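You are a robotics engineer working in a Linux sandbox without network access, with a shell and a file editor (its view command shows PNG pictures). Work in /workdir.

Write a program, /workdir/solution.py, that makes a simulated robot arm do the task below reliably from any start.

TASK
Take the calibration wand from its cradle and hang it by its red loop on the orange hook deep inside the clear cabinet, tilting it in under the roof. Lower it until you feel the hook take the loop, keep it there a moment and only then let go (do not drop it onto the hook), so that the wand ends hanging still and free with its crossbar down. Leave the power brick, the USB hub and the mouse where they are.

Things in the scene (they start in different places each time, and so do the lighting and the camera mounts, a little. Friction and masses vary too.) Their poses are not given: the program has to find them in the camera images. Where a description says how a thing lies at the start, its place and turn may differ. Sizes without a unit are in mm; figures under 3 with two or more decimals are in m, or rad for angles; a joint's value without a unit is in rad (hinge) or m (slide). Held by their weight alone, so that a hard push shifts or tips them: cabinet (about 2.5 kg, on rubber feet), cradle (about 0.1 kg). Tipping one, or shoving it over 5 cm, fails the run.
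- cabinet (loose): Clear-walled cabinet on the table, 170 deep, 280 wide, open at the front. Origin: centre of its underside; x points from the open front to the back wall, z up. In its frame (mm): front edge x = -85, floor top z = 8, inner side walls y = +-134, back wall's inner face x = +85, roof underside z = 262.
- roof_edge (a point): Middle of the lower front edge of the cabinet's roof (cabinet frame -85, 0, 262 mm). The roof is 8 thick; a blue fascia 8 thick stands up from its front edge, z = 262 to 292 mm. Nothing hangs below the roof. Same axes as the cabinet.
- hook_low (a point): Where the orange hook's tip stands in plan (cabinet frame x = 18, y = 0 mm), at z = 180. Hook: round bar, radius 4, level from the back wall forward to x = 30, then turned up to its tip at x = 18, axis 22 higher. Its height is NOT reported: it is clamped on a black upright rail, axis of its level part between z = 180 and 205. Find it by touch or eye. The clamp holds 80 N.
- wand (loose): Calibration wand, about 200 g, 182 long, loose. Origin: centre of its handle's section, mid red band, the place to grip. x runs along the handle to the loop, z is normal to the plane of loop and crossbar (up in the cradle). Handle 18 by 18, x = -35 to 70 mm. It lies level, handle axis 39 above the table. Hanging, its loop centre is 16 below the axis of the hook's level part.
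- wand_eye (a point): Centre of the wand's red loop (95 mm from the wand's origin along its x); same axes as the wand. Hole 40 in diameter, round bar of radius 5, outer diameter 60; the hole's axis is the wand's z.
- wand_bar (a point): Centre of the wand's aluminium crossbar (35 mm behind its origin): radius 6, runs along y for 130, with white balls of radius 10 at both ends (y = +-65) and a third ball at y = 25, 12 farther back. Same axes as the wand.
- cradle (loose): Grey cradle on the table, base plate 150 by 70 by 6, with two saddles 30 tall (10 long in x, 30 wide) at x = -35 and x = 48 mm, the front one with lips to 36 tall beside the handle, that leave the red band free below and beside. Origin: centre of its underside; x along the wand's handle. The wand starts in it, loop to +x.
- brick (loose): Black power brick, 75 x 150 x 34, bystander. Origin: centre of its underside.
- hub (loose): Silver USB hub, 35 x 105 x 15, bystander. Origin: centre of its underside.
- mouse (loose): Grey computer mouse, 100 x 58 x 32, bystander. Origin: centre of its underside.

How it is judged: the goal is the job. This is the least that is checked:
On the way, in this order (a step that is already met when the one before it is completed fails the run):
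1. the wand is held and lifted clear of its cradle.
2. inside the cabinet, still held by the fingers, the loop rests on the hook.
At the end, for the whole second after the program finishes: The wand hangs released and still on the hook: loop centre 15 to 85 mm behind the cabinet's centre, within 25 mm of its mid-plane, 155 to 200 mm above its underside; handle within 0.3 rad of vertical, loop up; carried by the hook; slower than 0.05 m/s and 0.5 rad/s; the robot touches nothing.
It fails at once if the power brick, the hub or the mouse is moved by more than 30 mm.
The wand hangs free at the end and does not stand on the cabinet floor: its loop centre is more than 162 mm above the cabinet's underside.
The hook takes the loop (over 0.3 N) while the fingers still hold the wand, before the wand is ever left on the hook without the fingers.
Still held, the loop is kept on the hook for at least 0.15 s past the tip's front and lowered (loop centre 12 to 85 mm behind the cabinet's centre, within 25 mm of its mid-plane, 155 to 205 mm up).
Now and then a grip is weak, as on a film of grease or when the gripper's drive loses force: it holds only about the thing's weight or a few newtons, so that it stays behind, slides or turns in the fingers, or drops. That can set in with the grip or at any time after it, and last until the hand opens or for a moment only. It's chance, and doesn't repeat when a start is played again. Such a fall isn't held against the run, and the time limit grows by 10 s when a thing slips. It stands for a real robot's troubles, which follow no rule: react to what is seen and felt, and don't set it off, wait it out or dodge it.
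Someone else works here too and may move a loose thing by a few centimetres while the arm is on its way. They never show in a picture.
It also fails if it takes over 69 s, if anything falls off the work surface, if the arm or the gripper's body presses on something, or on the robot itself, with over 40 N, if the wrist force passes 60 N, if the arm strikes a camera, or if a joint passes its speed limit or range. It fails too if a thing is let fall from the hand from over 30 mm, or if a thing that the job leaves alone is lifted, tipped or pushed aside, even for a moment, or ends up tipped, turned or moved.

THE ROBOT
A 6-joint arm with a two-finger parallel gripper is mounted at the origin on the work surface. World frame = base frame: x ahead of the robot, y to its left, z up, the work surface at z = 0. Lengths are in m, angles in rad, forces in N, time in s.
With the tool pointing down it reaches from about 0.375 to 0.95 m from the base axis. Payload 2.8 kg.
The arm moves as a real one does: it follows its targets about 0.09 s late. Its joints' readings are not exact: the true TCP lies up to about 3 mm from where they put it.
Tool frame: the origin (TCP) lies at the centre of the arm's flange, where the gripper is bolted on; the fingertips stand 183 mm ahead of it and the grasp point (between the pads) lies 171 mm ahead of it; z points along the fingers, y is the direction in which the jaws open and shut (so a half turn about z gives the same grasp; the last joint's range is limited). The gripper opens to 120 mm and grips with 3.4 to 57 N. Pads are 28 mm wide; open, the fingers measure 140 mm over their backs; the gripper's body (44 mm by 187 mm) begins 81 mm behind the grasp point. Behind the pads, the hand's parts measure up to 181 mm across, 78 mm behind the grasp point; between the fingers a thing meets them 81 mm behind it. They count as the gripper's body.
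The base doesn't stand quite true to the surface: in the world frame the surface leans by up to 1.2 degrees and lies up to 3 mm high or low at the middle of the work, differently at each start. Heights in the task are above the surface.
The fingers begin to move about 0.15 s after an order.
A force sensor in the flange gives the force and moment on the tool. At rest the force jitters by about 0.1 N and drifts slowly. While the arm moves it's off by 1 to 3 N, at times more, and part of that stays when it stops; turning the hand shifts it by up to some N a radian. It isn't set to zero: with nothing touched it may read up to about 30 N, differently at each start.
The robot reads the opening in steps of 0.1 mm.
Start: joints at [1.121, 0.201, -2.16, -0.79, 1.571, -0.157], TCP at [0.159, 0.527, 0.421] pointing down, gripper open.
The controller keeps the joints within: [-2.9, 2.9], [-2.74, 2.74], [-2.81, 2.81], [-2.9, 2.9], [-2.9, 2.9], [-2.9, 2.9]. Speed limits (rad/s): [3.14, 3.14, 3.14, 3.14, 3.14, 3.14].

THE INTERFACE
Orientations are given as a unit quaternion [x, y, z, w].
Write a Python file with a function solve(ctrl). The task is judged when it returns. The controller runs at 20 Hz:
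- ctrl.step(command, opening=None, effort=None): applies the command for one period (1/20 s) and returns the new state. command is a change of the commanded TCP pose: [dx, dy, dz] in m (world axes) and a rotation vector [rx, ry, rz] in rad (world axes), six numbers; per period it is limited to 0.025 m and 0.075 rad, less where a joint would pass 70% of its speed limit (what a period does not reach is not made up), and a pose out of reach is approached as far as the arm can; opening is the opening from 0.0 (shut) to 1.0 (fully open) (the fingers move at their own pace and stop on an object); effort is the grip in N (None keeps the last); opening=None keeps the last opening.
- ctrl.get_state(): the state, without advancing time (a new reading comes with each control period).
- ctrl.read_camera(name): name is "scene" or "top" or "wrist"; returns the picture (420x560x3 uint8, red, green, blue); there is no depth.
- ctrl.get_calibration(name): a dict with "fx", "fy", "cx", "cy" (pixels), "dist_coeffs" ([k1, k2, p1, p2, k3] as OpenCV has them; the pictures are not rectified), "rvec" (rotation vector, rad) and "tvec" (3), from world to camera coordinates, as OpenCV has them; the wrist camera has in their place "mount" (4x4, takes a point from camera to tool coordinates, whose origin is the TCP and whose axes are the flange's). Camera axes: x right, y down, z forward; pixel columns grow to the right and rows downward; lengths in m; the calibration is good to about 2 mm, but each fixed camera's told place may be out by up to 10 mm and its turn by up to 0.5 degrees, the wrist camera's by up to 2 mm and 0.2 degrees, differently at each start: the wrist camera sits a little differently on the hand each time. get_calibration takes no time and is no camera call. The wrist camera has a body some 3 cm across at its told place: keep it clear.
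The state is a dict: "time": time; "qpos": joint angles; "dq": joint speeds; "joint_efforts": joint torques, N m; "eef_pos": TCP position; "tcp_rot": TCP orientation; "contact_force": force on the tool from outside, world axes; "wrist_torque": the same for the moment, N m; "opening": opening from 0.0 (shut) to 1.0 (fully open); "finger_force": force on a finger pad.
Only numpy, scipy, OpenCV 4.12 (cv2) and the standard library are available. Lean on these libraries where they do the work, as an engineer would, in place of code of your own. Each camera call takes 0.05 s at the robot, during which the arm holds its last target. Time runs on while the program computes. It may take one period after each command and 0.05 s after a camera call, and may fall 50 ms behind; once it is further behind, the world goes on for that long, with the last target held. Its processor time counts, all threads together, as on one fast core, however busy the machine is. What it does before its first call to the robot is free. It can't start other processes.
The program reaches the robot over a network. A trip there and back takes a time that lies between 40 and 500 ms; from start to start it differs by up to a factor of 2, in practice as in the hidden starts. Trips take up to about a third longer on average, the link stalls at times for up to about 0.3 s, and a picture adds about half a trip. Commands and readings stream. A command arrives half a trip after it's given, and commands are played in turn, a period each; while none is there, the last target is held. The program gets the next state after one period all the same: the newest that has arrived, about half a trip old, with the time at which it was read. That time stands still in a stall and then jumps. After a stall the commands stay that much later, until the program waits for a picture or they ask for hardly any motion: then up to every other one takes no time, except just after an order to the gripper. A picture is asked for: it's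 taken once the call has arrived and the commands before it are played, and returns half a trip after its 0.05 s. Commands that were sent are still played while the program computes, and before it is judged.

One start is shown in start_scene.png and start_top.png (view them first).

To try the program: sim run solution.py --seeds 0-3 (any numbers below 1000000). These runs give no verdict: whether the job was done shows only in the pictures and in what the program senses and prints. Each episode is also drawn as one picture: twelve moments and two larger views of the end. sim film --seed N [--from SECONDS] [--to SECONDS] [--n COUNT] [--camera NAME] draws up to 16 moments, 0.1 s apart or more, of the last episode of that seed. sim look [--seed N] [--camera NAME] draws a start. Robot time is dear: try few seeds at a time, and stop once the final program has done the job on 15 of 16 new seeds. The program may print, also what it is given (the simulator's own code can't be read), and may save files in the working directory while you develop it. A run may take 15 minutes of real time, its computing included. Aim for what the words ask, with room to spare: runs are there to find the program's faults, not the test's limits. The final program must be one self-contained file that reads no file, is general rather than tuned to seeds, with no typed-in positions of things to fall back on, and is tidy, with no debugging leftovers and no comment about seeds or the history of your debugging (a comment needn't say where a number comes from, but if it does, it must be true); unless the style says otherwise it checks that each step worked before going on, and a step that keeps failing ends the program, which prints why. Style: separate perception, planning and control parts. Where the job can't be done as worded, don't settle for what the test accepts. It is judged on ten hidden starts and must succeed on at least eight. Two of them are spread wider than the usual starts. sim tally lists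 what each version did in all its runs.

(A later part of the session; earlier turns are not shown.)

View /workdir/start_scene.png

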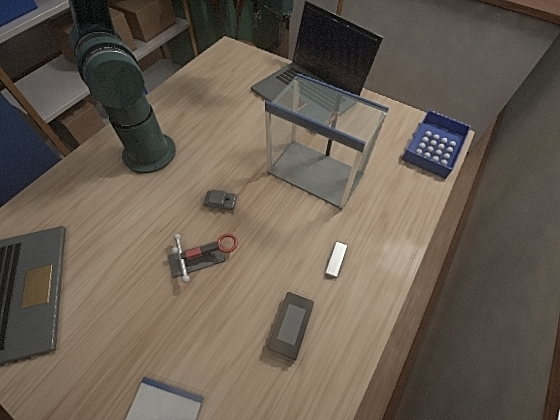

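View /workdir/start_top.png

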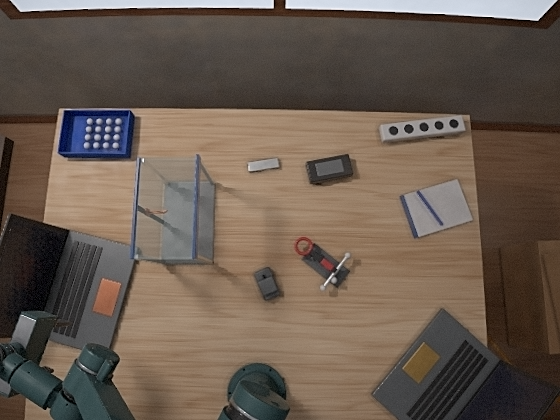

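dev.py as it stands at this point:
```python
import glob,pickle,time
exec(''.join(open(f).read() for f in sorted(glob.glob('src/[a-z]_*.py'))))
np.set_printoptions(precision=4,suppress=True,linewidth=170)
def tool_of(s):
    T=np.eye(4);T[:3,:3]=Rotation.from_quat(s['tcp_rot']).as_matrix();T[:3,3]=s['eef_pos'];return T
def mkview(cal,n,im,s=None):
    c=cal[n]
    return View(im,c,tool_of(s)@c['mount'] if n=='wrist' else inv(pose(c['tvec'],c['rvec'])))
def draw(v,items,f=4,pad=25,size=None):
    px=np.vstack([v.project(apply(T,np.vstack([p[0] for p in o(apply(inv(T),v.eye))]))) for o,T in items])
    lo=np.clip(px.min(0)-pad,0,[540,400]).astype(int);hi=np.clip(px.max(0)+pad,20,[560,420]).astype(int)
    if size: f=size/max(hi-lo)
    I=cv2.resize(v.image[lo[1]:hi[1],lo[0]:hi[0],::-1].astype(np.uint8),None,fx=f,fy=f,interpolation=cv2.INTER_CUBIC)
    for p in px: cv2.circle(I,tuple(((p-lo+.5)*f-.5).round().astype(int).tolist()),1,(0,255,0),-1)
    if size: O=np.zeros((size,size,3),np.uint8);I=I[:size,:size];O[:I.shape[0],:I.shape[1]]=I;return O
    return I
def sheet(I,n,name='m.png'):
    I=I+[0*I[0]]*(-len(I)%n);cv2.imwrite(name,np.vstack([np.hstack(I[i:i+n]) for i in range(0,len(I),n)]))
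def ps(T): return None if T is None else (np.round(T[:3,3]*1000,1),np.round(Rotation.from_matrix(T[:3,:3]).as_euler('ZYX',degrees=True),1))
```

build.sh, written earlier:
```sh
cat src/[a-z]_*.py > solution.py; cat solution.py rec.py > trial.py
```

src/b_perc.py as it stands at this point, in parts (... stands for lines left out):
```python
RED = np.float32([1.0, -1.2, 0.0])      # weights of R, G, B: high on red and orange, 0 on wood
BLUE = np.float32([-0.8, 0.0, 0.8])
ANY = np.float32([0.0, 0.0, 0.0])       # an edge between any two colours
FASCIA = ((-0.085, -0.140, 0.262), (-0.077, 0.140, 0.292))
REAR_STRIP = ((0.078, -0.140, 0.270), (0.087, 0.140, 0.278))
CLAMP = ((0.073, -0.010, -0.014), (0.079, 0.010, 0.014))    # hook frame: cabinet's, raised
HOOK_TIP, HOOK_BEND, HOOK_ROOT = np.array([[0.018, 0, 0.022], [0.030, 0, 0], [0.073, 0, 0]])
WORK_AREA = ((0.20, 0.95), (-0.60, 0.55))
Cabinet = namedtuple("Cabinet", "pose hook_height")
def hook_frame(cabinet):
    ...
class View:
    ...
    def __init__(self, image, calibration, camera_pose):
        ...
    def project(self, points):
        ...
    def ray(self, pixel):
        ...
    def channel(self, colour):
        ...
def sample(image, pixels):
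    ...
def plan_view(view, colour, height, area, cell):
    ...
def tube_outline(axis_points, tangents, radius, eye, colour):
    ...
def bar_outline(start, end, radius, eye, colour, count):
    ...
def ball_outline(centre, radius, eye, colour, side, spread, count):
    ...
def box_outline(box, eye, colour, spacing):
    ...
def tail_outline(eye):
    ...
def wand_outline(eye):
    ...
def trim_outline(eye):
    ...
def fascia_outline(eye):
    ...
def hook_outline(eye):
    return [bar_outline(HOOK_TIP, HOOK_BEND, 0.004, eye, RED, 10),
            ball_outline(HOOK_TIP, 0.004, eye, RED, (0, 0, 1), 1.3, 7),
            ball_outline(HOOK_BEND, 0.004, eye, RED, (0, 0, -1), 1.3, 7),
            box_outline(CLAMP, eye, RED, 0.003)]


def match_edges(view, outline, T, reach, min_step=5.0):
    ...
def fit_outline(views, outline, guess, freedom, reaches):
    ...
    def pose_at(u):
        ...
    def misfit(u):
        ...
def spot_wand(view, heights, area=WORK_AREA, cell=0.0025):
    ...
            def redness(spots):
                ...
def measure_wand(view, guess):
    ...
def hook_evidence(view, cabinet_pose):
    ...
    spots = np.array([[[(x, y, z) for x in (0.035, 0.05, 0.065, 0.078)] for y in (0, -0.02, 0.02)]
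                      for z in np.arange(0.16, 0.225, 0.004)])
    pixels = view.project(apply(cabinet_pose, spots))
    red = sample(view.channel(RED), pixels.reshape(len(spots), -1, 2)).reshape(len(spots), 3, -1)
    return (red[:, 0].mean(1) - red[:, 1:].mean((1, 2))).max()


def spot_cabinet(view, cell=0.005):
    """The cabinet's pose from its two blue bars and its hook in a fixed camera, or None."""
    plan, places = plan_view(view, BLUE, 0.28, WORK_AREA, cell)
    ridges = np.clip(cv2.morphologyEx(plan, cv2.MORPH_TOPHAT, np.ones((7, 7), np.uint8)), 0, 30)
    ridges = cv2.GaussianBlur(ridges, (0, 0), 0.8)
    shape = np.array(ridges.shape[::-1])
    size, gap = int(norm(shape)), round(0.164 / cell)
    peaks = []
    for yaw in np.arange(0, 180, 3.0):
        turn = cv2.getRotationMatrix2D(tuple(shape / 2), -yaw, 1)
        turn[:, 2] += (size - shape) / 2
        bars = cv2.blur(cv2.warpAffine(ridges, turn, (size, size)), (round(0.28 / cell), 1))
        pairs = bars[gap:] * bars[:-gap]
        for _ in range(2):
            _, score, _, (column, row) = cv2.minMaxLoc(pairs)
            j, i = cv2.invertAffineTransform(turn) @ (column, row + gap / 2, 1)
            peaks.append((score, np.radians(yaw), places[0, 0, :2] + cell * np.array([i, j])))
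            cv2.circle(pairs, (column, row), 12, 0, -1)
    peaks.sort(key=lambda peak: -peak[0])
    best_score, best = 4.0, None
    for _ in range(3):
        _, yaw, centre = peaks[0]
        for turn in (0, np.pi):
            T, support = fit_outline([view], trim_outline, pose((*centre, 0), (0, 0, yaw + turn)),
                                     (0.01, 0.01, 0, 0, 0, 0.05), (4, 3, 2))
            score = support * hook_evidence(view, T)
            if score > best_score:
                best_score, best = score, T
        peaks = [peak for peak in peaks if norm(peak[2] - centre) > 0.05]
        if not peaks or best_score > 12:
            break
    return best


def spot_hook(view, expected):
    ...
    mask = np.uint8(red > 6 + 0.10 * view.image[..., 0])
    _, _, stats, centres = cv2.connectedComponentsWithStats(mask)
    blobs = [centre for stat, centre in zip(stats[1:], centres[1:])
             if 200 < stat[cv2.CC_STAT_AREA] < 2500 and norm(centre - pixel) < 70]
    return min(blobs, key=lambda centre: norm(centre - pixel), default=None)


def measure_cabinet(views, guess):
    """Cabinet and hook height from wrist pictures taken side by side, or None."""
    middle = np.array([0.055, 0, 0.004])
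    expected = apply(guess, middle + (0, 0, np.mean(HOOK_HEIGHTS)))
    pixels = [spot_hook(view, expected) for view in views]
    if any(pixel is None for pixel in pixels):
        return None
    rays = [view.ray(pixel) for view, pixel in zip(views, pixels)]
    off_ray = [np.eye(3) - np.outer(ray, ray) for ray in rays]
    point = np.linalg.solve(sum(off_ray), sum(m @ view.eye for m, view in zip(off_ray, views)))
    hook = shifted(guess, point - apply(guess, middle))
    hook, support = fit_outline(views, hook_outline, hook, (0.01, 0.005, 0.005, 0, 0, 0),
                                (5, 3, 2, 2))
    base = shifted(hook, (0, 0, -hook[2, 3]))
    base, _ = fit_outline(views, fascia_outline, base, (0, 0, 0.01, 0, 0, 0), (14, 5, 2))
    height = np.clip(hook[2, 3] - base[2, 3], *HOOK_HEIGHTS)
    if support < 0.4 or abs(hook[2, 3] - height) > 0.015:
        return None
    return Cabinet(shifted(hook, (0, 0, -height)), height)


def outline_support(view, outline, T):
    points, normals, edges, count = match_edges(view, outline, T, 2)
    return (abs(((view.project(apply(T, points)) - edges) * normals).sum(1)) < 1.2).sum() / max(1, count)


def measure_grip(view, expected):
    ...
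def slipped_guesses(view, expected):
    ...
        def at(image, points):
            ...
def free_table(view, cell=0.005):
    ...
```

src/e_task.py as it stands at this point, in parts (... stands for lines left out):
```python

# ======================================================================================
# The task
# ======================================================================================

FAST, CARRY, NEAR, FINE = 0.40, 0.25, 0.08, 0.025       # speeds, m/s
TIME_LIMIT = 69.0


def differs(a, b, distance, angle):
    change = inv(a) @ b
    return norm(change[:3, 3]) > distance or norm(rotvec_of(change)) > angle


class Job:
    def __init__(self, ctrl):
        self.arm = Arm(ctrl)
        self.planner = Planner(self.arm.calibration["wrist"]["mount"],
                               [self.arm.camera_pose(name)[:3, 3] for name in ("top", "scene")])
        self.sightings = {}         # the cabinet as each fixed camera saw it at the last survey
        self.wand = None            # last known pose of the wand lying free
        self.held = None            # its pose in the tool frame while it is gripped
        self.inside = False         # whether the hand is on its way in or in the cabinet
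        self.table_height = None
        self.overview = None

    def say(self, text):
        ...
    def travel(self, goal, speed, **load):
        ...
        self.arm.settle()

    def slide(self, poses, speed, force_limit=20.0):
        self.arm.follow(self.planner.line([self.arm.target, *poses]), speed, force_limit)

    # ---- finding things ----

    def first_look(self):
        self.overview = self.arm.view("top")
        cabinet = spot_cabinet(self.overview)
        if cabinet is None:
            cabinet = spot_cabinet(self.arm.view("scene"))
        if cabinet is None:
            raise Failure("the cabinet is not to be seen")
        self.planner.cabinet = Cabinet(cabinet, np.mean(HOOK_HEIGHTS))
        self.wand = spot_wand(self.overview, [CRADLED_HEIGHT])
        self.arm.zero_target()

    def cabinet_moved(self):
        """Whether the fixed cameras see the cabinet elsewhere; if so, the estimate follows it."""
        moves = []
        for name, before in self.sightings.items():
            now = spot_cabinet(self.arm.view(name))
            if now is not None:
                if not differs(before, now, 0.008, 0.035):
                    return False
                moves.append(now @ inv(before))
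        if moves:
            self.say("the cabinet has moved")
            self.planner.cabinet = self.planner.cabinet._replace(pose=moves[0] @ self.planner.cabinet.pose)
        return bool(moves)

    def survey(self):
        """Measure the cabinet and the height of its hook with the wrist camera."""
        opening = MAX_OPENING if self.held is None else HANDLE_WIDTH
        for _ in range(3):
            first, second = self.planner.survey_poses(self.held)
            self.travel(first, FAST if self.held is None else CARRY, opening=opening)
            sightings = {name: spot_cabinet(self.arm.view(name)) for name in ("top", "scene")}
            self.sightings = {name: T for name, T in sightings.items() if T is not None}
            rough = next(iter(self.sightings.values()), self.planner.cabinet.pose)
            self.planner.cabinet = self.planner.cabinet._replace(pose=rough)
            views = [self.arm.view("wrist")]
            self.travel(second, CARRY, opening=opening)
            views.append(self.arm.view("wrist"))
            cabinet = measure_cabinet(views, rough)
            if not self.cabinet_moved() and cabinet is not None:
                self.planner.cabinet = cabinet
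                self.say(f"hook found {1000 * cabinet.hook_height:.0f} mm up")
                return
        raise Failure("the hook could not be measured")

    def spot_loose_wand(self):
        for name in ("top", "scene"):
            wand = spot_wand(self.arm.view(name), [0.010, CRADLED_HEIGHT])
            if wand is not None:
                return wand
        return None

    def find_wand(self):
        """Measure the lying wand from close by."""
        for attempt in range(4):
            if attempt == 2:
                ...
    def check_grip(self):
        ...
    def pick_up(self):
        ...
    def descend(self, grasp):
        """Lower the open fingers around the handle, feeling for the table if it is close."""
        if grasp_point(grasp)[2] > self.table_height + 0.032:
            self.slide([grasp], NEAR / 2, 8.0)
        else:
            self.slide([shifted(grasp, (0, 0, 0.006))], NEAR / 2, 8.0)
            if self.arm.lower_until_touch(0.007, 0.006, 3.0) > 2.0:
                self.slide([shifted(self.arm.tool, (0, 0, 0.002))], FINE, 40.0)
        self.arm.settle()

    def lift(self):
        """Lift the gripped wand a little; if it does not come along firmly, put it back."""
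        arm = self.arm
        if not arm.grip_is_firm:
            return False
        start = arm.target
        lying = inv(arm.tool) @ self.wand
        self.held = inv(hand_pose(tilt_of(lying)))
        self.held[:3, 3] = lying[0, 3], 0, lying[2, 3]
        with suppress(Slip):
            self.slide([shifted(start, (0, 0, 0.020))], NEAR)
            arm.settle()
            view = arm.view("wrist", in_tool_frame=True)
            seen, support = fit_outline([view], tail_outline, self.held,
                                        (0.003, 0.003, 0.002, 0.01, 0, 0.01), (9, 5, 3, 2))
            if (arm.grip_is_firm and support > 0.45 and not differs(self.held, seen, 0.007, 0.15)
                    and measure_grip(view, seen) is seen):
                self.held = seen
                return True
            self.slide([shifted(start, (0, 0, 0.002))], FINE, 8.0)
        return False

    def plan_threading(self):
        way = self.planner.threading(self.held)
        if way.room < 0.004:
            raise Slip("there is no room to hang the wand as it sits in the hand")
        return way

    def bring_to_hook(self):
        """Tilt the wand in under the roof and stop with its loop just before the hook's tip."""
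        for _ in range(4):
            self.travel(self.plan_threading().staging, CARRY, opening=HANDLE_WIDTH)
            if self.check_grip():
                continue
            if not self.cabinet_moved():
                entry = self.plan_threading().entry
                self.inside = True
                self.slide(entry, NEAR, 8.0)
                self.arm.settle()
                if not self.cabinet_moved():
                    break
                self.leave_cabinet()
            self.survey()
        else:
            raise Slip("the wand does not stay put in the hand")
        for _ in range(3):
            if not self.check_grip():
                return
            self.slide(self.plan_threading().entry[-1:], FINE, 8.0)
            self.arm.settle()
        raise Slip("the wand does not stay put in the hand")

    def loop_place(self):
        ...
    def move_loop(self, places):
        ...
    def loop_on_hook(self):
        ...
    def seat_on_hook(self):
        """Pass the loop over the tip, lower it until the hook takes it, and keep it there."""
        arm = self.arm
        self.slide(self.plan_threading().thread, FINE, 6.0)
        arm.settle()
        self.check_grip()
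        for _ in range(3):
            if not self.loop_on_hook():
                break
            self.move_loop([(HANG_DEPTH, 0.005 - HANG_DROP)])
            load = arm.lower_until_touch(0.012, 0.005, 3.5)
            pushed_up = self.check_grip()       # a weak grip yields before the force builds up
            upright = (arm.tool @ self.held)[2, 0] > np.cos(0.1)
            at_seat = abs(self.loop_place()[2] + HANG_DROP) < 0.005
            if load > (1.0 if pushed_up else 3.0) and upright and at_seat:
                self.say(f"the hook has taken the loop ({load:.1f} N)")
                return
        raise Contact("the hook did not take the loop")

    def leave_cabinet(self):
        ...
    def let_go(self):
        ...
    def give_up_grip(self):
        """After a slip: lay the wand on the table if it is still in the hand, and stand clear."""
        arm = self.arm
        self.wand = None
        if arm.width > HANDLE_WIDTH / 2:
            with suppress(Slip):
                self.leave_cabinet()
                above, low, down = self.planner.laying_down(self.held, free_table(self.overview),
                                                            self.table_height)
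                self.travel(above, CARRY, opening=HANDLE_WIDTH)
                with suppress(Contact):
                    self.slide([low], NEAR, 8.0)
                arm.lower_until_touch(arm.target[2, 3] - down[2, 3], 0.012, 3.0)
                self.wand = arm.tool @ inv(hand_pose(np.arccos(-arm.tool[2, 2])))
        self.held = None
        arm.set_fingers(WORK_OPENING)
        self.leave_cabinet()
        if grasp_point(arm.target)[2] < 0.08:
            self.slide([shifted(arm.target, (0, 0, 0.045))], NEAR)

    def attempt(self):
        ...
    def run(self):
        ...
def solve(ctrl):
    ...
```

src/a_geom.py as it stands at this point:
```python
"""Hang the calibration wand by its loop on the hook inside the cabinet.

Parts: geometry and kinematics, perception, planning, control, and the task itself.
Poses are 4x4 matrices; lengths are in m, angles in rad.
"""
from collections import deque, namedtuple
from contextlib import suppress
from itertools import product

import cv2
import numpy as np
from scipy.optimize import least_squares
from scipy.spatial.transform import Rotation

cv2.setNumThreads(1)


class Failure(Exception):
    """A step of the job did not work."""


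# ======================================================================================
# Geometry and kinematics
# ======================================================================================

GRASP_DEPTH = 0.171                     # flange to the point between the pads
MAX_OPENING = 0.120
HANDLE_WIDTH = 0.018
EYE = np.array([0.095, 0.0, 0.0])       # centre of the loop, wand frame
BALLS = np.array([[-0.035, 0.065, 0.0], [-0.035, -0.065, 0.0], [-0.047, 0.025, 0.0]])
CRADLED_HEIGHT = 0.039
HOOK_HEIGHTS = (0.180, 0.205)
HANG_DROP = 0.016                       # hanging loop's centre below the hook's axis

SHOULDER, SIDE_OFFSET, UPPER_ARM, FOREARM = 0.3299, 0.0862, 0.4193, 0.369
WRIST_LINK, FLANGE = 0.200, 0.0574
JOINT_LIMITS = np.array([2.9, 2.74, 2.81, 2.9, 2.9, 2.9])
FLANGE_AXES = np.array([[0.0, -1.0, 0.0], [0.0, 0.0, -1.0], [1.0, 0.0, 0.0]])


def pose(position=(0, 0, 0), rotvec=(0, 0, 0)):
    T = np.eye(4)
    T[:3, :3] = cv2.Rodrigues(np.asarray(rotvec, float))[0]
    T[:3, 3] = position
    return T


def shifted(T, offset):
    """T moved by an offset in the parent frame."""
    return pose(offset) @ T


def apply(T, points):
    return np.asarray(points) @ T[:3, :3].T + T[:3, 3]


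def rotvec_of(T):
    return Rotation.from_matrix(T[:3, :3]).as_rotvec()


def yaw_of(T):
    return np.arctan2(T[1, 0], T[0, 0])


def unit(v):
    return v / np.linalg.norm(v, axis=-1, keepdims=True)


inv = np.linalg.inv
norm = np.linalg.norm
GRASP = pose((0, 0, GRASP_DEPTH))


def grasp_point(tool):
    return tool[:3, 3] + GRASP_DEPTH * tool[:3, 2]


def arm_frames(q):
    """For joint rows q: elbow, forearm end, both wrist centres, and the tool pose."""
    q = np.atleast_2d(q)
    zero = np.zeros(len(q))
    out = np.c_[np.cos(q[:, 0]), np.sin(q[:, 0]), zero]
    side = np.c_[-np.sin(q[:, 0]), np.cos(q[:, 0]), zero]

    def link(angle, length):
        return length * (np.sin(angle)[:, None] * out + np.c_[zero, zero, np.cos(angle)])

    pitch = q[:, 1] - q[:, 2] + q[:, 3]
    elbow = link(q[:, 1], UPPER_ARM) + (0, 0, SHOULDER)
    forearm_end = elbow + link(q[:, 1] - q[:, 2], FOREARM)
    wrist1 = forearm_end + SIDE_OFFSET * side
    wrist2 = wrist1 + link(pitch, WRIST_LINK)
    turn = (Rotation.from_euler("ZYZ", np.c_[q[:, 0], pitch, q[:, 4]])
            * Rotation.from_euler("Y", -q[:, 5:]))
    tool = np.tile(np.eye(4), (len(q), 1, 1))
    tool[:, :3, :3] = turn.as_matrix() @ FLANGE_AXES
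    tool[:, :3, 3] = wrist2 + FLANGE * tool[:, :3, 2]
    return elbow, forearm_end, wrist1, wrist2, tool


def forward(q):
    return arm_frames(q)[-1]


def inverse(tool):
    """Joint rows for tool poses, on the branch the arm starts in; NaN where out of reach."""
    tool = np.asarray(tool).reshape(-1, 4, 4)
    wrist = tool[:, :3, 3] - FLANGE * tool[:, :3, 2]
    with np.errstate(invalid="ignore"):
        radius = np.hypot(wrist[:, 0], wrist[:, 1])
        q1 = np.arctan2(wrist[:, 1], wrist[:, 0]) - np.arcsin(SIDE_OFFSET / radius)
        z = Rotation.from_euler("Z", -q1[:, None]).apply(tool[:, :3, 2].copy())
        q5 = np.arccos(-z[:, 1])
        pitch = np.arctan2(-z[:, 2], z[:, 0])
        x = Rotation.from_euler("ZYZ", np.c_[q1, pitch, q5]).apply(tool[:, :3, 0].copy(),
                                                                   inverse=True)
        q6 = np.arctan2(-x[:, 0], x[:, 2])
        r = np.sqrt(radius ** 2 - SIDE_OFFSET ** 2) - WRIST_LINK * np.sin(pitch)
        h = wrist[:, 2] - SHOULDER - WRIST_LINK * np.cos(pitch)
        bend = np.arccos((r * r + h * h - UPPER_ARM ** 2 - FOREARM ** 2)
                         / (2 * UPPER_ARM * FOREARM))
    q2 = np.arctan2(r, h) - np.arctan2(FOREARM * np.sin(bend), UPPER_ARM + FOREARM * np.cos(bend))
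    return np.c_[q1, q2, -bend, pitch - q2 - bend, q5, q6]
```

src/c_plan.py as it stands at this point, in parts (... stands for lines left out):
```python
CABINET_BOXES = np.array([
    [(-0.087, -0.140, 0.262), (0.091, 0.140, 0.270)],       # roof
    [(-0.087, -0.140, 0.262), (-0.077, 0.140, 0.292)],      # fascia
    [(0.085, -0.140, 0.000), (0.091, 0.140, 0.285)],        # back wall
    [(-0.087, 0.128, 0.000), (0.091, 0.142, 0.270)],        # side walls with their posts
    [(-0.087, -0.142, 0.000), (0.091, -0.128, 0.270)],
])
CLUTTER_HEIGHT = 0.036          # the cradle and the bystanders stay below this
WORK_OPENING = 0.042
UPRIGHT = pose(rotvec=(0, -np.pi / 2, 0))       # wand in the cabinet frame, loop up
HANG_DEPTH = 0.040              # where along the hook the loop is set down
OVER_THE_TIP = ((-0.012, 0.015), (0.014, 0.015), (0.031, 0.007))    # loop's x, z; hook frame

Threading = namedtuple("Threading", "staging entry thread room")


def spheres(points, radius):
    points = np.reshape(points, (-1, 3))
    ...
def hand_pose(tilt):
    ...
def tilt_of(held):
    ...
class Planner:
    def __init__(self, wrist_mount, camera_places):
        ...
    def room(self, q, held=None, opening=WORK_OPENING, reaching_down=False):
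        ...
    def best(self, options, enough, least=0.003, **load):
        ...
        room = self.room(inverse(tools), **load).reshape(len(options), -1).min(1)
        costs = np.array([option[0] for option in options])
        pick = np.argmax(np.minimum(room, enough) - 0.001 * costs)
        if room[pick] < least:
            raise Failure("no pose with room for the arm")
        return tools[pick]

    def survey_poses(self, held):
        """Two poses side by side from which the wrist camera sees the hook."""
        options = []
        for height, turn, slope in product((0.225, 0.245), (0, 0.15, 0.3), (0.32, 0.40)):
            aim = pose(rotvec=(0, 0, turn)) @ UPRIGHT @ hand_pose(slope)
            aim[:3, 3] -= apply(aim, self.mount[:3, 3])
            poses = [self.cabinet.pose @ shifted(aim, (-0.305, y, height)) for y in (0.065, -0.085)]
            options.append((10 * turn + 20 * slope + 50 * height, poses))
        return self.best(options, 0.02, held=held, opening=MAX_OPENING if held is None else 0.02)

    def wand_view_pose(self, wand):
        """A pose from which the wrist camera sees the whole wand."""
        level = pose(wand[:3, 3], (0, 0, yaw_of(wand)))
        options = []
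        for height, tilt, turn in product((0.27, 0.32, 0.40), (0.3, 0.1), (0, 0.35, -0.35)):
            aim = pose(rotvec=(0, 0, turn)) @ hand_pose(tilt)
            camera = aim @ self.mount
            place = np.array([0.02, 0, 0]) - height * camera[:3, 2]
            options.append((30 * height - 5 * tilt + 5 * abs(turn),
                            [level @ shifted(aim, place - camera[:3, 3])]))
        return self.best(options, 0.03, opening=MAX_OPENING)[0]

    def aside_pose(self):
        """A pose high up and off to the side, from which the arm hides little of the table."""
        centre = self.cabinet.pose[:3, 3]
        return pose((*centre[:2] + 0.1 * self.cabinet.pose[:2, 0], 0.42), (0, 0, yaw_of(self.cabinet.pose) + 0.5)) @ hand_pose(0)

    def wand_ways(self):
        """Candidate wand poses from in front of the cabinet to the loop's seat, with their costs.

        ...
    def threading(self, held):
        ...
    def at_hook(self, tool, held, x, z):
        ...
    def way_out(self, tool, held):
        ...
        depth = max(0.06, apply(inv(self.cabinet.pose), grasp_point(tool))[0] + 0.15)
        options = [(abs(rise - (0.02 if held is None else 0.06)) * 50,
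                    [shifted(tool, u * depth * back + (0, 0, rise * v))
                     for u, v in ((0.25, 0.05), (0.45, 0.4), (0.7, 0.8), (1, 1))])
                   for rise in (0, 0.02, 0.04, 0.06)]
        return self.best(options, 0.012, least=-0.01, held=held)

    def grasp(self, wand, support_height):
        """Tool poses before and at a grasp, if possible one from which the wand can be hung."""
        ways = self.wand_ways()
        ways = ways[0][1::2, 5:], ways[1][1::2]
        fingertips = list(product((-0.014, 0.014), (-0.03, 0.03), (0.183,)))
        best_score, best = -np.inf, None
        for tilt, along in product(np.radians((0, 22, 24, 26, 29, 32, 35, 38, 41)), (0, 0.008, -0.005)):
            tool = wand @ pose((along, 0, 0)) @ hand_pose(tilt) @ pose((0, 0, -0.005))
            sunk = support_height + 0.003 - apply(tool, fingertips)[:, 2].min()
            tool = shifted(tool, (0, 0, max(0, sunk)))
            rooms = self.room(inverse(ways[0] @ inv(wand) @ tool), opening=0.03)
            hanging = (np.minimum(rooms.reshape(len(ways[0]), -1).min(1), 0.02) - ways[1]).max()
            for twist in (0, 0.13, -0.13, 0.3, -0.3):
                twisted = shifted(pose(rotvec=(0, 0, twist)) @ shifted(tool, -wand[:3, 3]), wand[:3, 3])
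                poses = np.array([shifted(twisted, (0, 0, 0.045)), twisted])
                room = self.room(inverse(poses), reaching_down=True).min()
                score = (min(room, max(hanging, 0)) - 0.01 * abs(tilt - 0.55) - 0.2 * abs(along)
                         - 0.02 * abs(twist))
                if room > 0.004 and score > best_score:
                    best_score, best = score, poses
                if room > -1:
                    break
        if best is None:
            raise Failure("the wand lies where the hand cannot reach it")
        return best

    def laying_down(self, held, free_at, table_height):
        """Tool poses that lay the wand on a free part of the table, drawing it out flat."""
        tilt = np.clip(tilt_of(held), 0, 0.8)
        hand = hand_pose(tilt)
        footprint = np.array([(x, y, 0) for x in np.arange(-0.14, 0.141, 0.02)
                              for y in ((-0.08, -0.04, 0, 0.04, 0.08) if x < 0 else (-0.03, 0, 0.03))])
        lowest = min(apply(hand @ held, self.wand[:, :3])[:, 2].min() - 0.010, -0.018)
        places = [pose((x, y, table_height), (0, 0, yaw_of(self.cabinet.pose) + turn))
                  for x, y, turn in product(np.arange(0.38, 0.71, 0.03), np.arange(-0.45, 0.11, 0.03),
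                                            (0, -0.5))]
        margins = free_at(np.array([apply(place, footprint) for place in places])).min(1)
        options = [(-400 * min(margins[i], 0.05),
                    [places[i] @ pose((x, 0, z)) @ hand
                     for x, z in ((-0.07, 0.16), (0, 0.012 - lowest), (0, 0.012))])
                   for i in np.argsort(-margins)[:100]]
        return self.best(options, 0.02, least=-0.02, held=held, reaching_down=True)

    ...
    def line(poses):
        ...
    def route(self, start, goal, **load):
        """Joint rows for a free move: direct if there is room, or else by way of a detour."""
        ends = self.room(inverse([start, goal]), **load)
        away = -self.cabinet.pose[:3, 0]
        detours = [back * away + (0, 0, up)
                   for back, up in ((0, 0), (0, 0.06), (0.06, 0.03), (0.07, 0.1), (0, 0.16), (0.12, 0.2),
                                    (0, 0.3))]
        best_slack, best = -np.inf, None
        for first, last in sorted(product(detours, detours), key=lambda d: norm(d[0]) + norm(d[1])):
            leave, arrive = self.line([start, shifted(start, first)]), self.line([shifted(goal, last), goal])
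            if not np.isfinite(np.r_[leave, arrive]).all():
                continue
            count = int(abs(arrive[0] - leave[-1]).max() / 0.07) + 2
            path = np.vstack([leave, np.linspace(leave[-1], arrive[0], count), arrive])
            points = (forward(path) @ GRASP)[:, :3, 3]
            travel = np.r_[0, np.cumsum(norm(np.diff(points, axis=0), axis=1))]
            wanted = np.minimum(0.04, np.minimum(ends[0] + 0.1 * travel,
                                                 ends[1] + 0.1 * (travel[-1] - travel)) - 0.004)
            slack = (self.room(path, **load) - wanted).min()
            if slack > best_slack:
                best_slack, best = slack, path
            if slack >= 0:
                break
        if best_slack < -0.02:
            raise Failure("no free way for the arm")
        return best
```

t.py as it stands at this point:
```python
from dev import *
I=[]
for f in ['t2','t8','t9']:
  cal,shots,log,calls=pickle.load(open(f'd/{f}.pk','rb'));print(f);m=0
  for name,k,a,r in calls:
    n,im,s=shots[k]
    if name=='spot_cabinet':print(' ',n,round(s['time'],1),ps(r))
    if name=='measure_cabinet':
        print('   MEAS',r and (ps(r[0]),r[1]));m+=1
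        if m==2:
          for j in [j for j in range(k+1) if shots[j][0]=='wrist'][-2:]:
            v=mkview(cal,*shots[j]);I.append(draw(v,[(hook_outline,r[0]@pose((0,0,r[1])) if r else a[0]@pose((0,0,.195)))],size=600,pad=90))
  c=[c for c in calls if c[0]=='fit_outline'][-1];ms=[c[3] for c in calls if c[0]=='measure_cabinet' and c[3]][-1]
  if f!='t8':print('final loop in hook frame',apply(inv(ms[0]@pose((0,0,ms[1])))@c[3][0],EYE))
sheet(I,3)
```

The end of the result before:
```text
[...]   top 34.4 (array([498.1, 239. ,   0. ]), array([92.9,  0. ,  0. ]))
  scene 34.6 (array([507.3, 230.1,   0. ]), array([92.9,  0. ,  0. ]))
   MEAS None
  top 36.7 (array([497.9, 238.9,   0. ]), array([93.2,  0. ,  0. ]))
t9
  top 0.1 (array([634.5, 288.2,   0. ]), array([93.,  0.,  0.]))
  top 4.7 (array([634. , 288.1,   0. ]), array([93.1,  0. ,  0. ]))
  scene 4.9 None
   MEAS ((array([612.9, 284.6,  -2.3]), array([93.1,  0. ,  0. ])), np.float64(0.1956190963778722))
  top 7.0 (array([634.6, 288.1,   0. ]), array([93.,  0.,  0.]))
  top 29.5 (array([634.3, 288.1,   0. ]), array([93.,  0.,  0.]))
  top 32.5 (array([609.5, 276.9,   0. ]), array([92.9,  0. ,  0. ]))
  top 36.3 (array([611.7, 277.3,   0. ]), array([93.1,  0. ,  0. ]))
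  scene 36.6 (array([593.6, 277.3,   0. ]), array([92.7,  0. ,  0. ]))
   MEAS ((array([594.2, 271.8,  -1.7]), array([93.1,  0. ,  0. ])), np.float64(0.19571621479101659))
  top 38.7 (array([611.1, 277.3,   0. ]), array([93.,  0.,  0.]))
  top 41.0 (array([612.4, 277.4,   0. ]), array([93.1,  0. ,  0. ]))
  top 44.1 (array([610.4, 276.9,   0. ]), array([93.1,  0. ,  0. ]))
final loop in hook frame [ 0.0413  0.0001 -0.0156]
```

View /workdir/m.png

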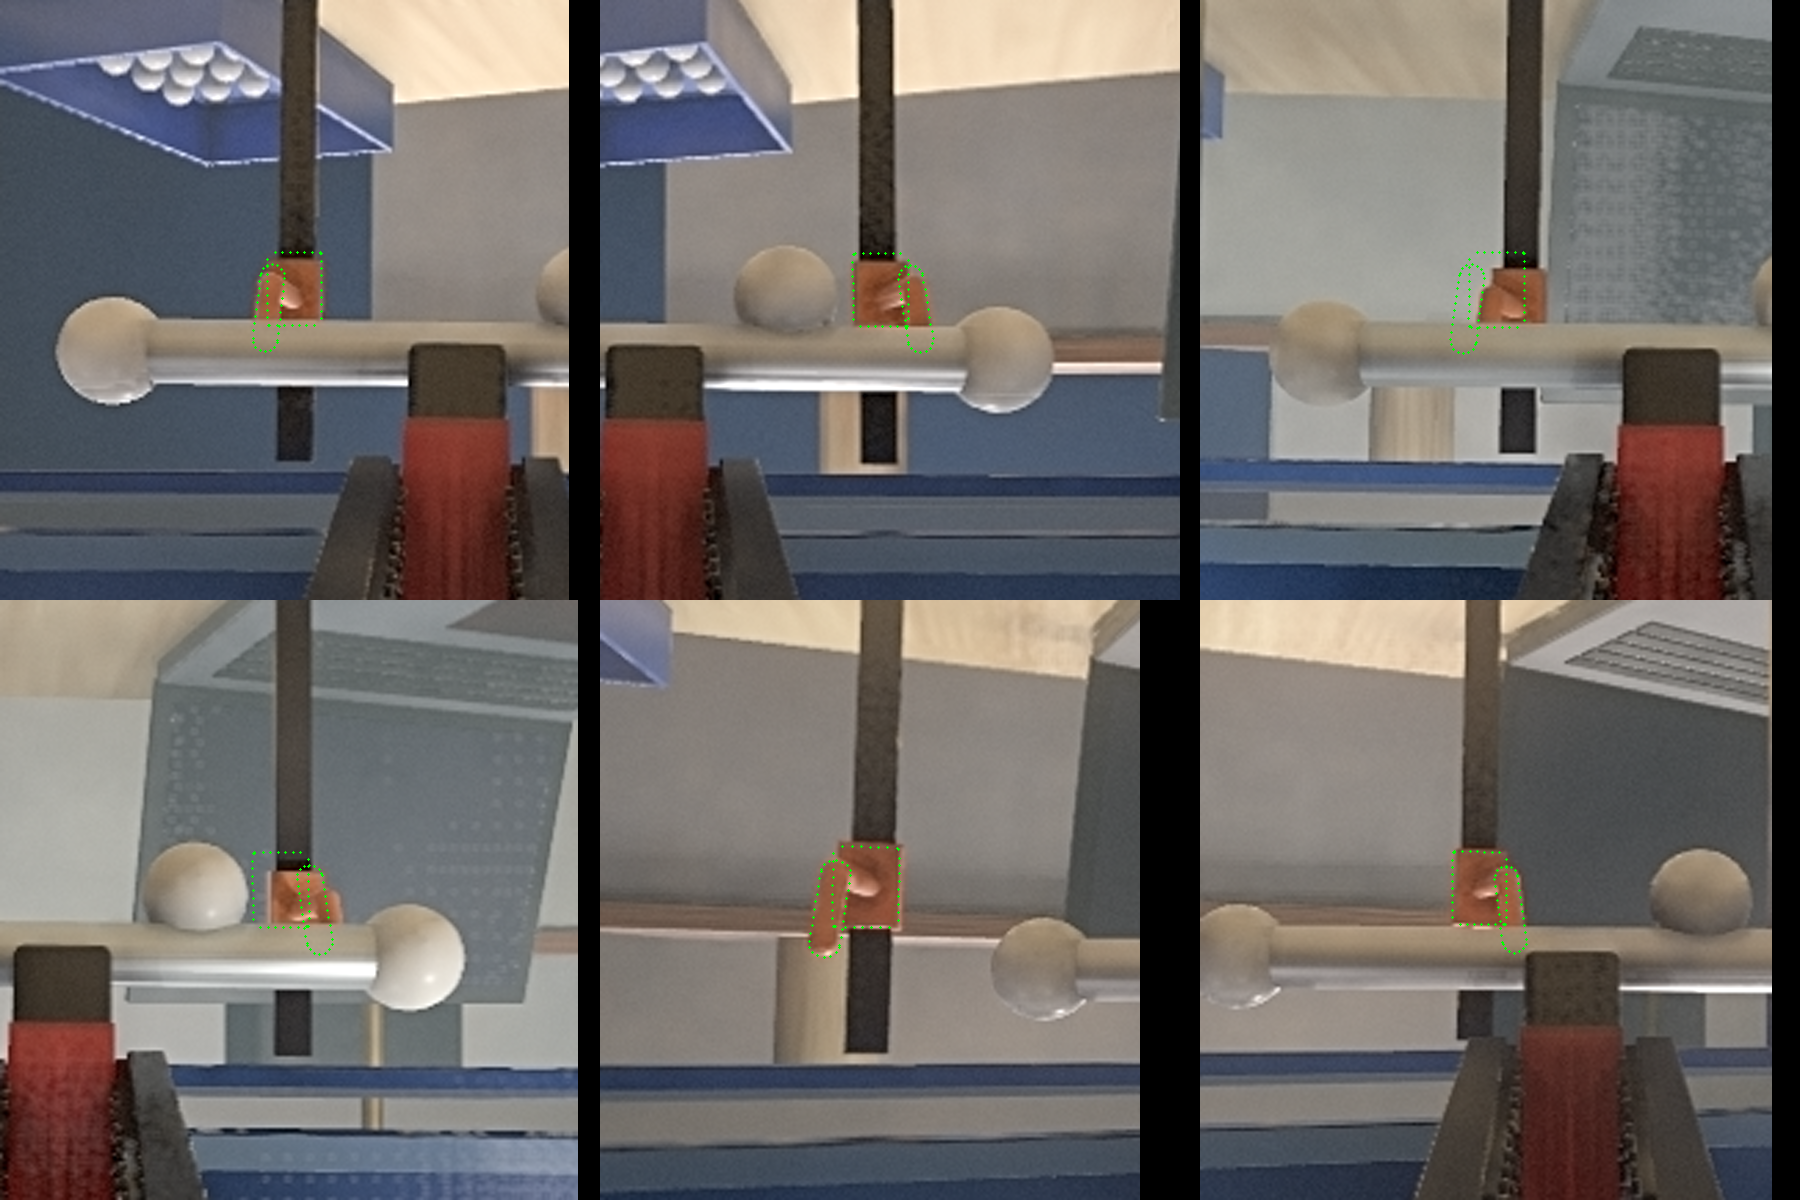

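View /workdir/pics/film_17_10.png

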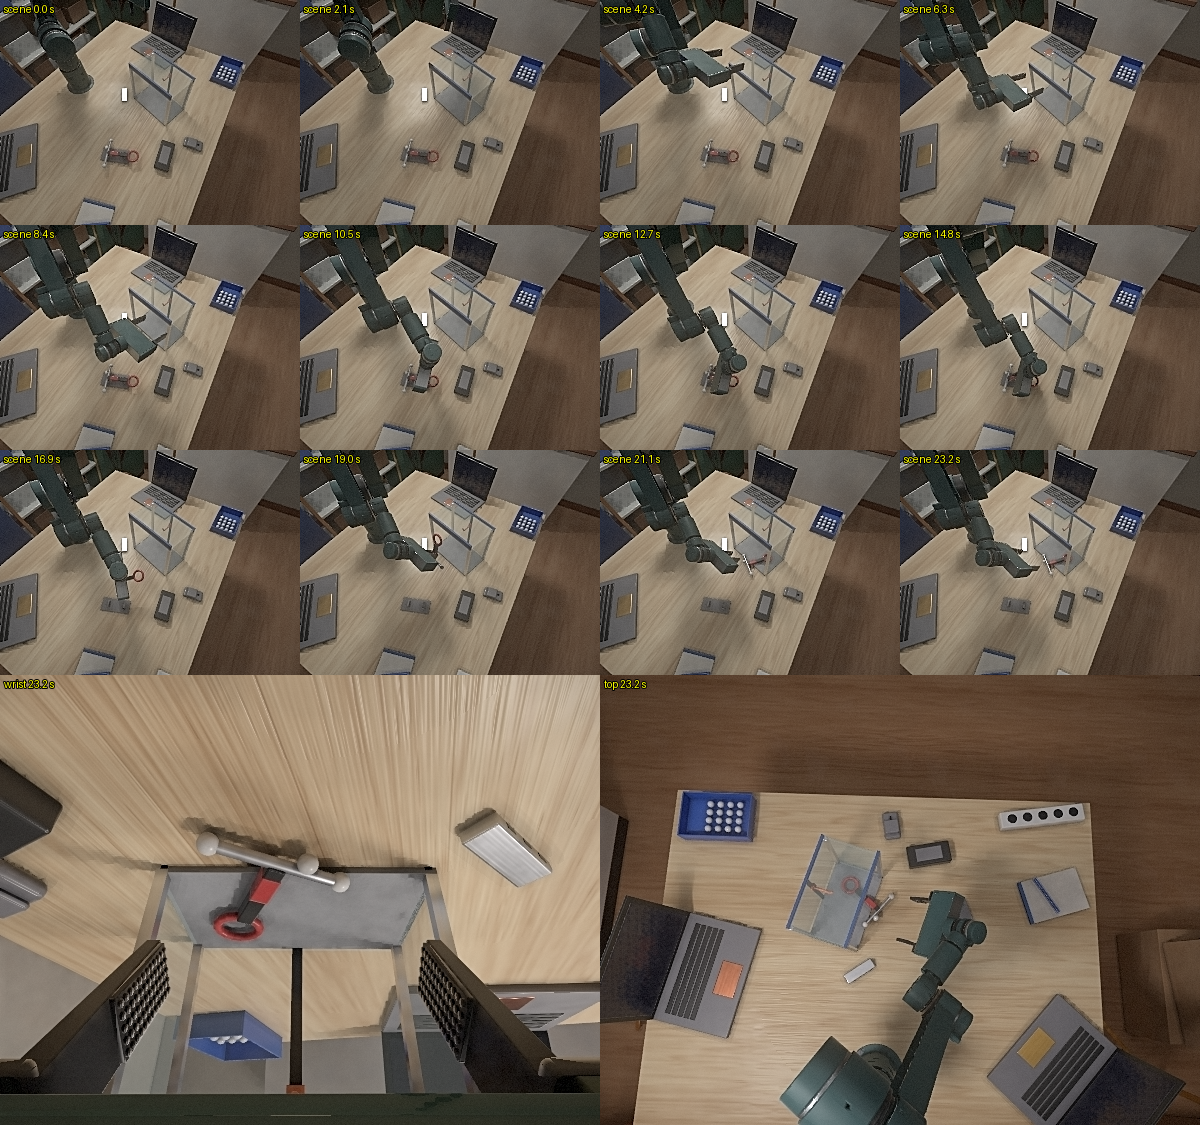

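```bash
cd /workdir; python3 - <<'E'
s=open('src/b_perc.py').read()
s=s.replace('''def spot_cabinet(view, cell=0.005):
    """The cabinet's pose from its two blue bars and its hook in a fixed camera, or None."""''','''def spot_cabinet(view, near=None, cell=0.005):
    """The cabinet's pose from its two blue bars in a fixed camera, or None.

    The hook tells front from back, unless an earlier pose `near` does.
    """''')
s=s.replace('''            T, support = fit_outline([view], trim_outline, pose((*centre, 0), (0, 0, yaw + turn)),
                                     (0.01, 0.01, 0, 0, 0, 0.05), (4, 3, 2))
            score = support * hook_evidence(view, T)
''','''            guess = pose((*centre, 0), (0, 0, yaw + turn))
            if near is not None and differs(near, guess, 0.10, 0.4):
                continue
            T, support = fit_outline([view], trim_outline, guess, (0.01, 0.01, 0, 0, 0, 0.05), (4, 3, 2))
            score = support * hook_evidence(view, T) if near is None else 40 * (support - 0.4)
''')
a=s.index("def measure_cabinet");b=s.index("def outline_support")
s=s[:a]+'''def measure_hook(views, guess):
    """The hook's frame from wrist pictures taken side by side, or None."""
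    middle = apply(guess, (0.055, 0, 0.004))
    pixels = [spot_hook(view, middle) for view in views]
    if any(pixel is None for pixel in pixels):
        return None
    rays = [view.ray(pixel) for view, pixel in zip(views, pixels)]
    off_ray = [np.eye(3) - np.outer(ray, ray) for ray in rays]
    point = np.linalg.solve(sum(off_ray), sum(m @ view.eye for m, view in zip(off_ray, views)))
    hook, support = fit_outline(views, hook_outline, shifted(guess, point - middle),
                                (0.01, 0.005, 0.005, 0, 0, 0), (5, 3, 2, 2))
    return hook if support > 0.4 and not differs(guess, hook, 0.05, 0.1) else None


def measure_hook_height(views, hook):
    """The hook's height above the cabinet's underside, going by the fascia."""
    base, _ = fit_outline(views, fascia_outline, shifted(hook, (0, 0, -hook[2, 3])),
                          (0, 0, 0.01, 0, 0, 0), (14, 5, 2))
    return np.clip(hook[2, 3] - base[2, 3], *HOOK_HEIGHTS)


'''+s[b:]
s=s.replace('''ball_outline(HOOK_BEND, 0.004, eye, RED, (0, 0, -1), 1.3, 7),''','''ball_outline(HOOK_BEND, 0.004, eye, RED, (0, 0, -1), 1.3, 7),''')
open('src/b_perc.py','w').write(s)

d='''def differs(a, b, distance, angle):
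    change = inv(a) @ b
    return norm(change[:3, 3]) > distance or norm(rotvec_of(change)) > angle


'''
s=open('src/a_geom.py').read()
s=s.replace("def yaw_of",d+"def yaw_of");open('src/a_geom.py','w').write(s)

s=open('src/c_plan.py').read()
s=s.replace('''        for height, turn, slope in product((0.225, 0.245), (0, 0.15, 0.3), (0.32, 0.40)):''','''        for distance, turn, slope in product((0.305, 0.33), (0, 0.15, 0.3), (0.32, 0.38)):''')
s=s.replace('''shifted(aim, (-0.305, y, height)) for y in (0.065, -0.085)]
            options.append((10 * turn + 20 * slope + 50 * height, poses))''','''shifted(aim, (-distance, y, 0.295)) for y in (0.065, -0.085)]
            options.append((10 * turn + 50 * slope + 50 * distance, poses))''')
s=s.replace('"""Two poses side by side from which the wrist camera sees the hook."""','"""Two poses side by side from which the wrist camera sees the hook, past a held wand too."""')
s=s.replace('''        return self.best(options, 0.02, held=held, opening=MAX_OPENING if''','''        return self.best(options, 0.03, held=held, opening=MAX_OPENING if''')
a=s.index("    def wand_view_pose");b=s.index("    def aside_pose")
s=s[:a]+'''    def wand_view_pose(self, wand):
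        """A pose from which the wrist camera sees the whole wand: from above, or else aslant."""
        middle = apply(wand, (0.02, 0, 0))
        aims = [(5 * abs(turn) - 5 * tilt, pose(rotvec=(0, 0, yaw_of(wand) + turn)) @ hand_pose(tilt))
                for tilt, turn in product((0.3, 0.1), (0, 0.35, -0.35))]
        aims += [(6 - 5 * tilt, pose(rotvec=(0, 0, yaw_of(self.cabinet.pose))) @ hand_pose(tilt))
                 for tilt in (0.2, -0.1, -0.4, -0.6)]
        options = []
        for (cost, aim), distance in product(aims, (0.27, 0.32, 0.40)):
            camera = aim @ self.mount
            options.append((cost + 30 * distance,
                            [shifted(aim, middle - distance * camera[:3, 2] - camera[:3, 3])]))
        return self.best(options, 0.03, opening=MAX_OPENING)[0]

'''+s[b:]
a=s.index("    def grasp(");b=s.index("    def laying_down")
s=s[:a]+'''    def grasp(self, wand, support_height):
        """Tool poses before and at a grasp, if possible one from which the wand can be hung.

        Failing that, any grasp will do that fetches the wand to be laid down elsewhere.
        """
        ways, costs = self.wand_ways()
        ways, costs = ways[1::2, 5:], costs[1::2]
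        fingertips = list(product((-0.014, 0.014), (-0.03, 0.03), (0.183,)))
        hanging_grips = product((22, 24, 26, 29, 32, 35, 38, 41), (0, 0.008, -0.005), (0, 0.005))
        fetching_grips = product((0, -20, -35, -47, -57), (0.005,), (0,))
        best_score, best = -np.inf, None
        for degrees, along, shallow in (*hanging_grips, *fetching_grips):
            tilt = np.radians(degrees)
            tool = wand @ pose((along, 0, 0)) @ hand_pose(tilt) @ pose((0, 0, -shallow))
            sunk = support_height + 0.003 - apply(tool, fingertips)[:, 2].min()
            tool = shifted(tool, (0, 0, max(0, sunk)))
            rooms = self.room(inverse(ways @ inv(wand) @ tool), opening=0.03)
            hanging = (np.minimum(rooms.reshape(len(ways), -1).min(1), 0.02) - costs).max()
            for twist in (0, 0.13, -0.13, 0.3, -0.3):
                twisted = shifted(pose(rotvec=(0, 0, twist)) @ shifted(tool, -wand[:3, 3]), wand[:3, 3])
                poses = np.array([shifted(twisted, (0, 0, 0.045)), twisted])
                room = self.room(inverse(poses), reaching_down=True).min()
                score = min(room, hanging) if hanging > 0.002 else min(room, 0.02) - 0.05
                score -= 0.01 * abs(tilt - 0.55) + 0.2 * (abs(along) + shallow) + 0.02 * abs(twist)
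                if room > 0.004 and score > best_score:
                    best_score, best = score, poses
                if room > 0.004:
                    break
        if best is None:
            raise Failure("the wand lies where the hand cannot reach it")
        return best

'''+s[b:]
s=s.replace("np.clip(tilt_of(held), 0, 0.8)","np.clip(tilt_of(held), -1.0, 0.8)")
s=s.replace("(0, 0.3))]","(0.14, 0.03), (0, 0.3))]")
s=s.replace("OVER_THE_TIP = ((-0.012","OVER_THE_TIP = ((-0.016")
open('src/c_plan.py','w').write(s)

s=open('src/e_task.py').read()
s=s.replace(d,"")
s=s.replace("now = spot_cabinet(self.arm.view(name))","now = spot_cabinet(self.arm.view(name), before)")
a=s.index("    def survey");b=s.index("    def spot_loose_wand")
s=s[:a]+'''    def survey(self):
        """Measure where the hook is with the wrist camera."""
        planner = self.planner
        opening = MAX_OPENING if self.held is None else HANDLE_WIDTH
        for _ in range(3):
            first, second = planner.survey_poses(self.held)
            self.travel(first, FAST if self.held is None else CARRY, opening=opening)
            self.cabinet_moved()
            views = [self.arm.view("wrist")]
            self.travel(second, CARRY, opening=opening)
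            views.append(self.arm.view("wrist"))
            if self.cabinet_moved():
                continue
            hook = measure_hook(views, hook_frame(planner.cabinet))
            if hook is not None:
                height = planner.cabinet.hook_height if self.surveyed else measure_hook_height(views, hook)
                planner.cabinet = Cabinet(shifted(hook, (0, 0, -height)), height)
                self.surveyed = True
                self.say(f"hook found {1000 * height:.0f} mm up")
                return
            if self.surveyed:
                self.say("the hook is hidden; going by the fixed cameras")
                return
        raise Failure("the hook could not be measured")

'''+s[b:]
a=s.index("    def first_look");b=s.index("    def survey")
s=s[:a]+'''    def first_look(self):
        views = {name: self.arm.view(name) for name in FIXED_CAMERAS}
        found = (spot_cabinet(view) for view in views.values())
        cabinet = next((T for T in found if T is not None), None)
        if cabinet is None:
            raise Failure("the cabinet is not to be seen")
        self.planner.cabinet = Cabinet(cabinet, np.mean(HOOK_HEIGHTS))
        for name, view in views.items():
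            seen = spot_cabinet(view, cabinet)
            if seen is not None:
                self.sightings[name] = seen
        self.overview = views["top"]
        self.wand = spot_wand(self.overview, [CRADLED_HEIGHT])
        self.arm.zero_target()

    def cabinet_moved(self):
        """Whether the fixed cameras see the cabinet elsewhere; if so, the estimate follows it."""
        seen = {}
        for name, before in self.sightings.items():
            now = spot_cabinet(self.arm.view(name), before)
            if now is not None:
                if not differs(before, now, 0.008, 0.035):
                    return False
                seen[name] = now
        if not seen:
            return False
        self.say("the cabinet has moved")
        name = next(iter(seen))
        move = seen[name] @ inv(self.sightings[name])
        self.sightings = {name: seen.get(name, move @ T) for name, T in self.sightings.items()}
        self.planner.cabinet = self.planner.cabinet._replace(pose=move @ self.planner.cabinet.pose)
        return True

'''+s[b:]
s=s.replace('("top", "scene")',"FIXED_CAMERAS").replace("TIME_LIMIT = 69.0",'TIME_LIMIT = 69.0\nFIXED_CAMERAS = ("top", "scene")')
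s=s.replace("# the cabinet as each fixed camera saw it at the last survey","# the cabinet as each fixed camera last saw it\n        self.surveyed = False       # whether the wrist camera has measured the hook")
s=s.replace("self.table_height + 0.032","self.table_height + 0.036")
s=s.replace('''            view = arm.view("wrist", in_tool_frame=True)
            seen, support''','''            if tilt_of(self.held) < 0.2:        # only fetching it: its exact place does not matter
                return True
            view = arm.view("wrist", in_tool_frame=True)
            seen, support''')
s=s.replace('''            if not self.cabinet_moved():
                entry = self.plan_threading().entry
                self.inside = True
                self.slide(entry, NEAR, 8.0)
                self.arm.settle()
                if not self.cabinet_moved():
                    break
                self.leave_cabinet()
            self.survey()
''','''            if self.enter(self.plan_threading().entry):
                break
            self.leave_cabinet()
            self.survey()
''')
s=s.replace('''    def bring_to_hook''','''    def enter(self, entry):
        """Go in by stages; False as soon as the cabinet is seen to have moved."""
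        for poses, speed in ((entry[:-1], NEAR), (entry[-1:], NEAR / 2)):
            if self.cabinet_moved():
                return False
            self.inside = True
            self.slide(poses, speed, 8.0)
        self.arm.settle()
        return not self.cabinet_moved()

    def bring_to_hook''')
s=s.replace('''            if load > (1.0 if''','''            if self.cabinet_moved():
                break
            if load > (1.0 if''')
s=s.replace("self.wand = arm.tool @ inv(hand_pose(np.arccos(-arm.tool[2, 2])))","self.wand = down @ self.held")
open('src/e_task.py','w').write(s)
E
sed -i "s/'measure_cabinet'/'measure_hook'/" rec.py
cat > t.py <<'E'
from dev import *
for f in ['s2','s3','s4','s5','s6','t2','t4','t7','t8','t9','t10']:
  cal,shots,log,calls=pickle.load(open(f'd/{f}.pk','rb'));ref={};o=[]
  for n,im,s in shots:
    if n=='wrist':continue
    v=mkview(cal,n,im,s)
    if not ref:ref['top']=spot_cabinet(v)
    T=spot_cabinet(v,ref.get(n,ref['top']))
    if T is None:o.append(n[0]+':None');continue
    ref.setdefault(n,T);D=inv(ref[n])@T;o.append('%s:%.0f,%.0f'%(n[0],D[0,3]*1e3,D[1,3]*1e3))
  print(f,*o)
E
python3 t.py; sed -i 's/th.seated/P.at_hook(th.thread[-1],held,.04,-.016)/g' f.py; OMP_NUM_THREADS=1 python3 f.py | awk '{print}' | cut -c1-150 | sort -k11 | head -20; sh build.sh
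```

```text
s2 t:0,0 t:0,0 s:0,0 t:-0,0
s3 t:0,0 t:21,13 s:0,0 t:21,13 t:21,13 t:20,14
s4 t:-0,0 t:0,2 s:0,0 t:0,1 s:-0,-1 t:0,1 s:0,-1 t:0,1 s:-0,-0 t:-0,0 s:-0,-0 t:0,1 s:-0,-0
s5 t:0,0 t:0,0 s:0,0 t:-0,0 t:-0,-0 t:-0,-0
s6 t:0,0 t:-0,-0 s:0,-0 t:-0,-0 t:-0,0 t:-1,-0
t2 t:0,0 t:0,0 s:-0,0 t:-0,-0 t:-0,0 t:-4,-19 s:-3,-19 t:-4,-19 s:-3,-19 t:-4,-19 t:-4,-18 t:-4,-18
t4 t:-0,0 t:0,1 s:0,0 t:0,1 t:0,1 t:-0,1
t7 t:0,0 t:0,-0 s:0,0 t:0,-0 t:0,-0 t:-1,0
t8 t:0,0 t:0,0 s:None t:0,-0 t:0,0 t:13,-10 t:13,-10 s:0,-0 t:13,-9 t:13,-10 s:-1,-0 t:13,-9 t:13,-10 s:-0,-0 t:13,-10
t9 t:0,0 t:-0,1 s:0,0 t:-0,-0 t:-0,1 s:-0,-21 t:-0,0 t:-10,26 t:-10,23 s:-10,46 t:-10,24 t:-10,23 t:-10,25
t10 t:0,0 t:0,-0 s:0,0 t:0,-0 t:-0,-0 t:-0,0
0.60 0.18 102 0.181|0.55 -0.21 -7| tilt 26 turn -4 room 0.006 [0.043 0.043 0.114 0.03  0.009 0.006] t 0.07 0.20
0.57 0.12 102 0.182|0.37 -0.29 99| tilt 24 turn 8 room 0.007 [0.043 0.043 0.047 0.03  0.01  0.007] t 0.06 0.18
0.62 0.14 57 0.180|0.57 -0.12 57| tilt 29 turn 8 room 0.009 [0.041 0.043 0.01  0.008 0.008 0.009] t 0.10 0.18
0.61 0.08 91 0.194|0.58 -0.23 79| tilt 24 turn -4 room 0.012 [0.043 0.043 0.044 0.03  0.02  0.012] t 0.06 0.18
0.64 0.11 98 0.194|0.44 -0.26 -7| tilt 22 turn 8 room 0.012 [0.043 0.043 0.112 0.026 0.019 0.012] t 0.06 0.17
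0.64 0.07 93 0.193|0.60 -0.36 83| tilt 22 turn 8 room 0.013 [0.04  0.041 0.105 0.03  0.019 0.013] t 0.07 0.16
0.58 0.19 104 0.199|0.45 -0.30 85| tilt 22 turn 8 room 0.013 [0.043 0.043 0.117 0.03  0.018 0.013] t 0.06 0.19
0.51 0.07 84 0.185|0.61 -0.35 40| tilt 24 turn -4 room 0.014 [0.043 0.041 0.115 0.03  0.013 0.014] t 0.06 0.18
0.66 0.17 96 0.180|0.46 -0.36 62| tilt 26 turn -4 room 0.016 [0.043 0.043 0.114 0.03  0.008 0.016] t 0.06 0.14
0.64 0.21 102 0.200|0.37 -0.14 -6| tilt 22 turn -4 room 0.016 [0.043 0.043 0.117 0.03  0.017 0.016] t 0.07 0.17
0.69 0.07 98 0.205|0.61 -0.34 97| tilt 22 turn 4 room 0.017 [0.038 0.038 0.117 0.03  0.013 0.017] t 0.06 0.14
0.55 0.25 102 0.183|0.59 -0.36 32| tilt 26 turn -4 room 0.017 [0.042 0.043 0.114 0.03  0.011 0.017] t 0.06 0.15
0.56 0.19 99 0.203|0.46 -0.22 25| tilt 22 turn -4 room 0.017 [0.043 0.042 0.117 0.03  0.014 0.017] t 0.07 0.19
0.62 0.23 101 0.182|0.58 -0.27 26| tilt 26 turn 0 room 0.017 [0.043 0.043 0.114 0.03  0.01  0.017] t 0.06 0.14
0.58 0.22 61 0.203|0.54 -0.15 89| tilt 35 turn -0 room 0.018 [0.032 0.032 0.088 0.025 0.014 0.023] t 0.06 0.12
0.59 0.32 64 0.204|0.57 -0.25 79| tilt 35 turn 4 room 0.018 [0.043 0.041 0.1   0.025 0.013 0.018] t 0.06 0.16
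0.68 0.09 90 0.188|0.41 -0.19 30| tilt 24 turn -4 room 0.018 [0.043 0.043 0.082 0.03  0.016 0.018] t 0.06 0.14
0.61 0.22 97 0.184|0.47 -0.13 -5| tilt 29 turn -0 room 0.018 [0.043 0.043 0.111 0.03  0.012 0.017] t 0.08 0.18
0.57 0.13 92 0.196|0.55 -0.36 29| tilt 22 turn -4 room 0.018 [0.043 0.043 0.117 0.03  0.02  0.018] t 0.06 0.17
0.60 0.18 57 0.185|0.61 -0.33 84| tilt 38 turn 0 room 0.019 [0.032 0.032 0.097 0.025 0.012 0.019] t 0.06 0.12
```

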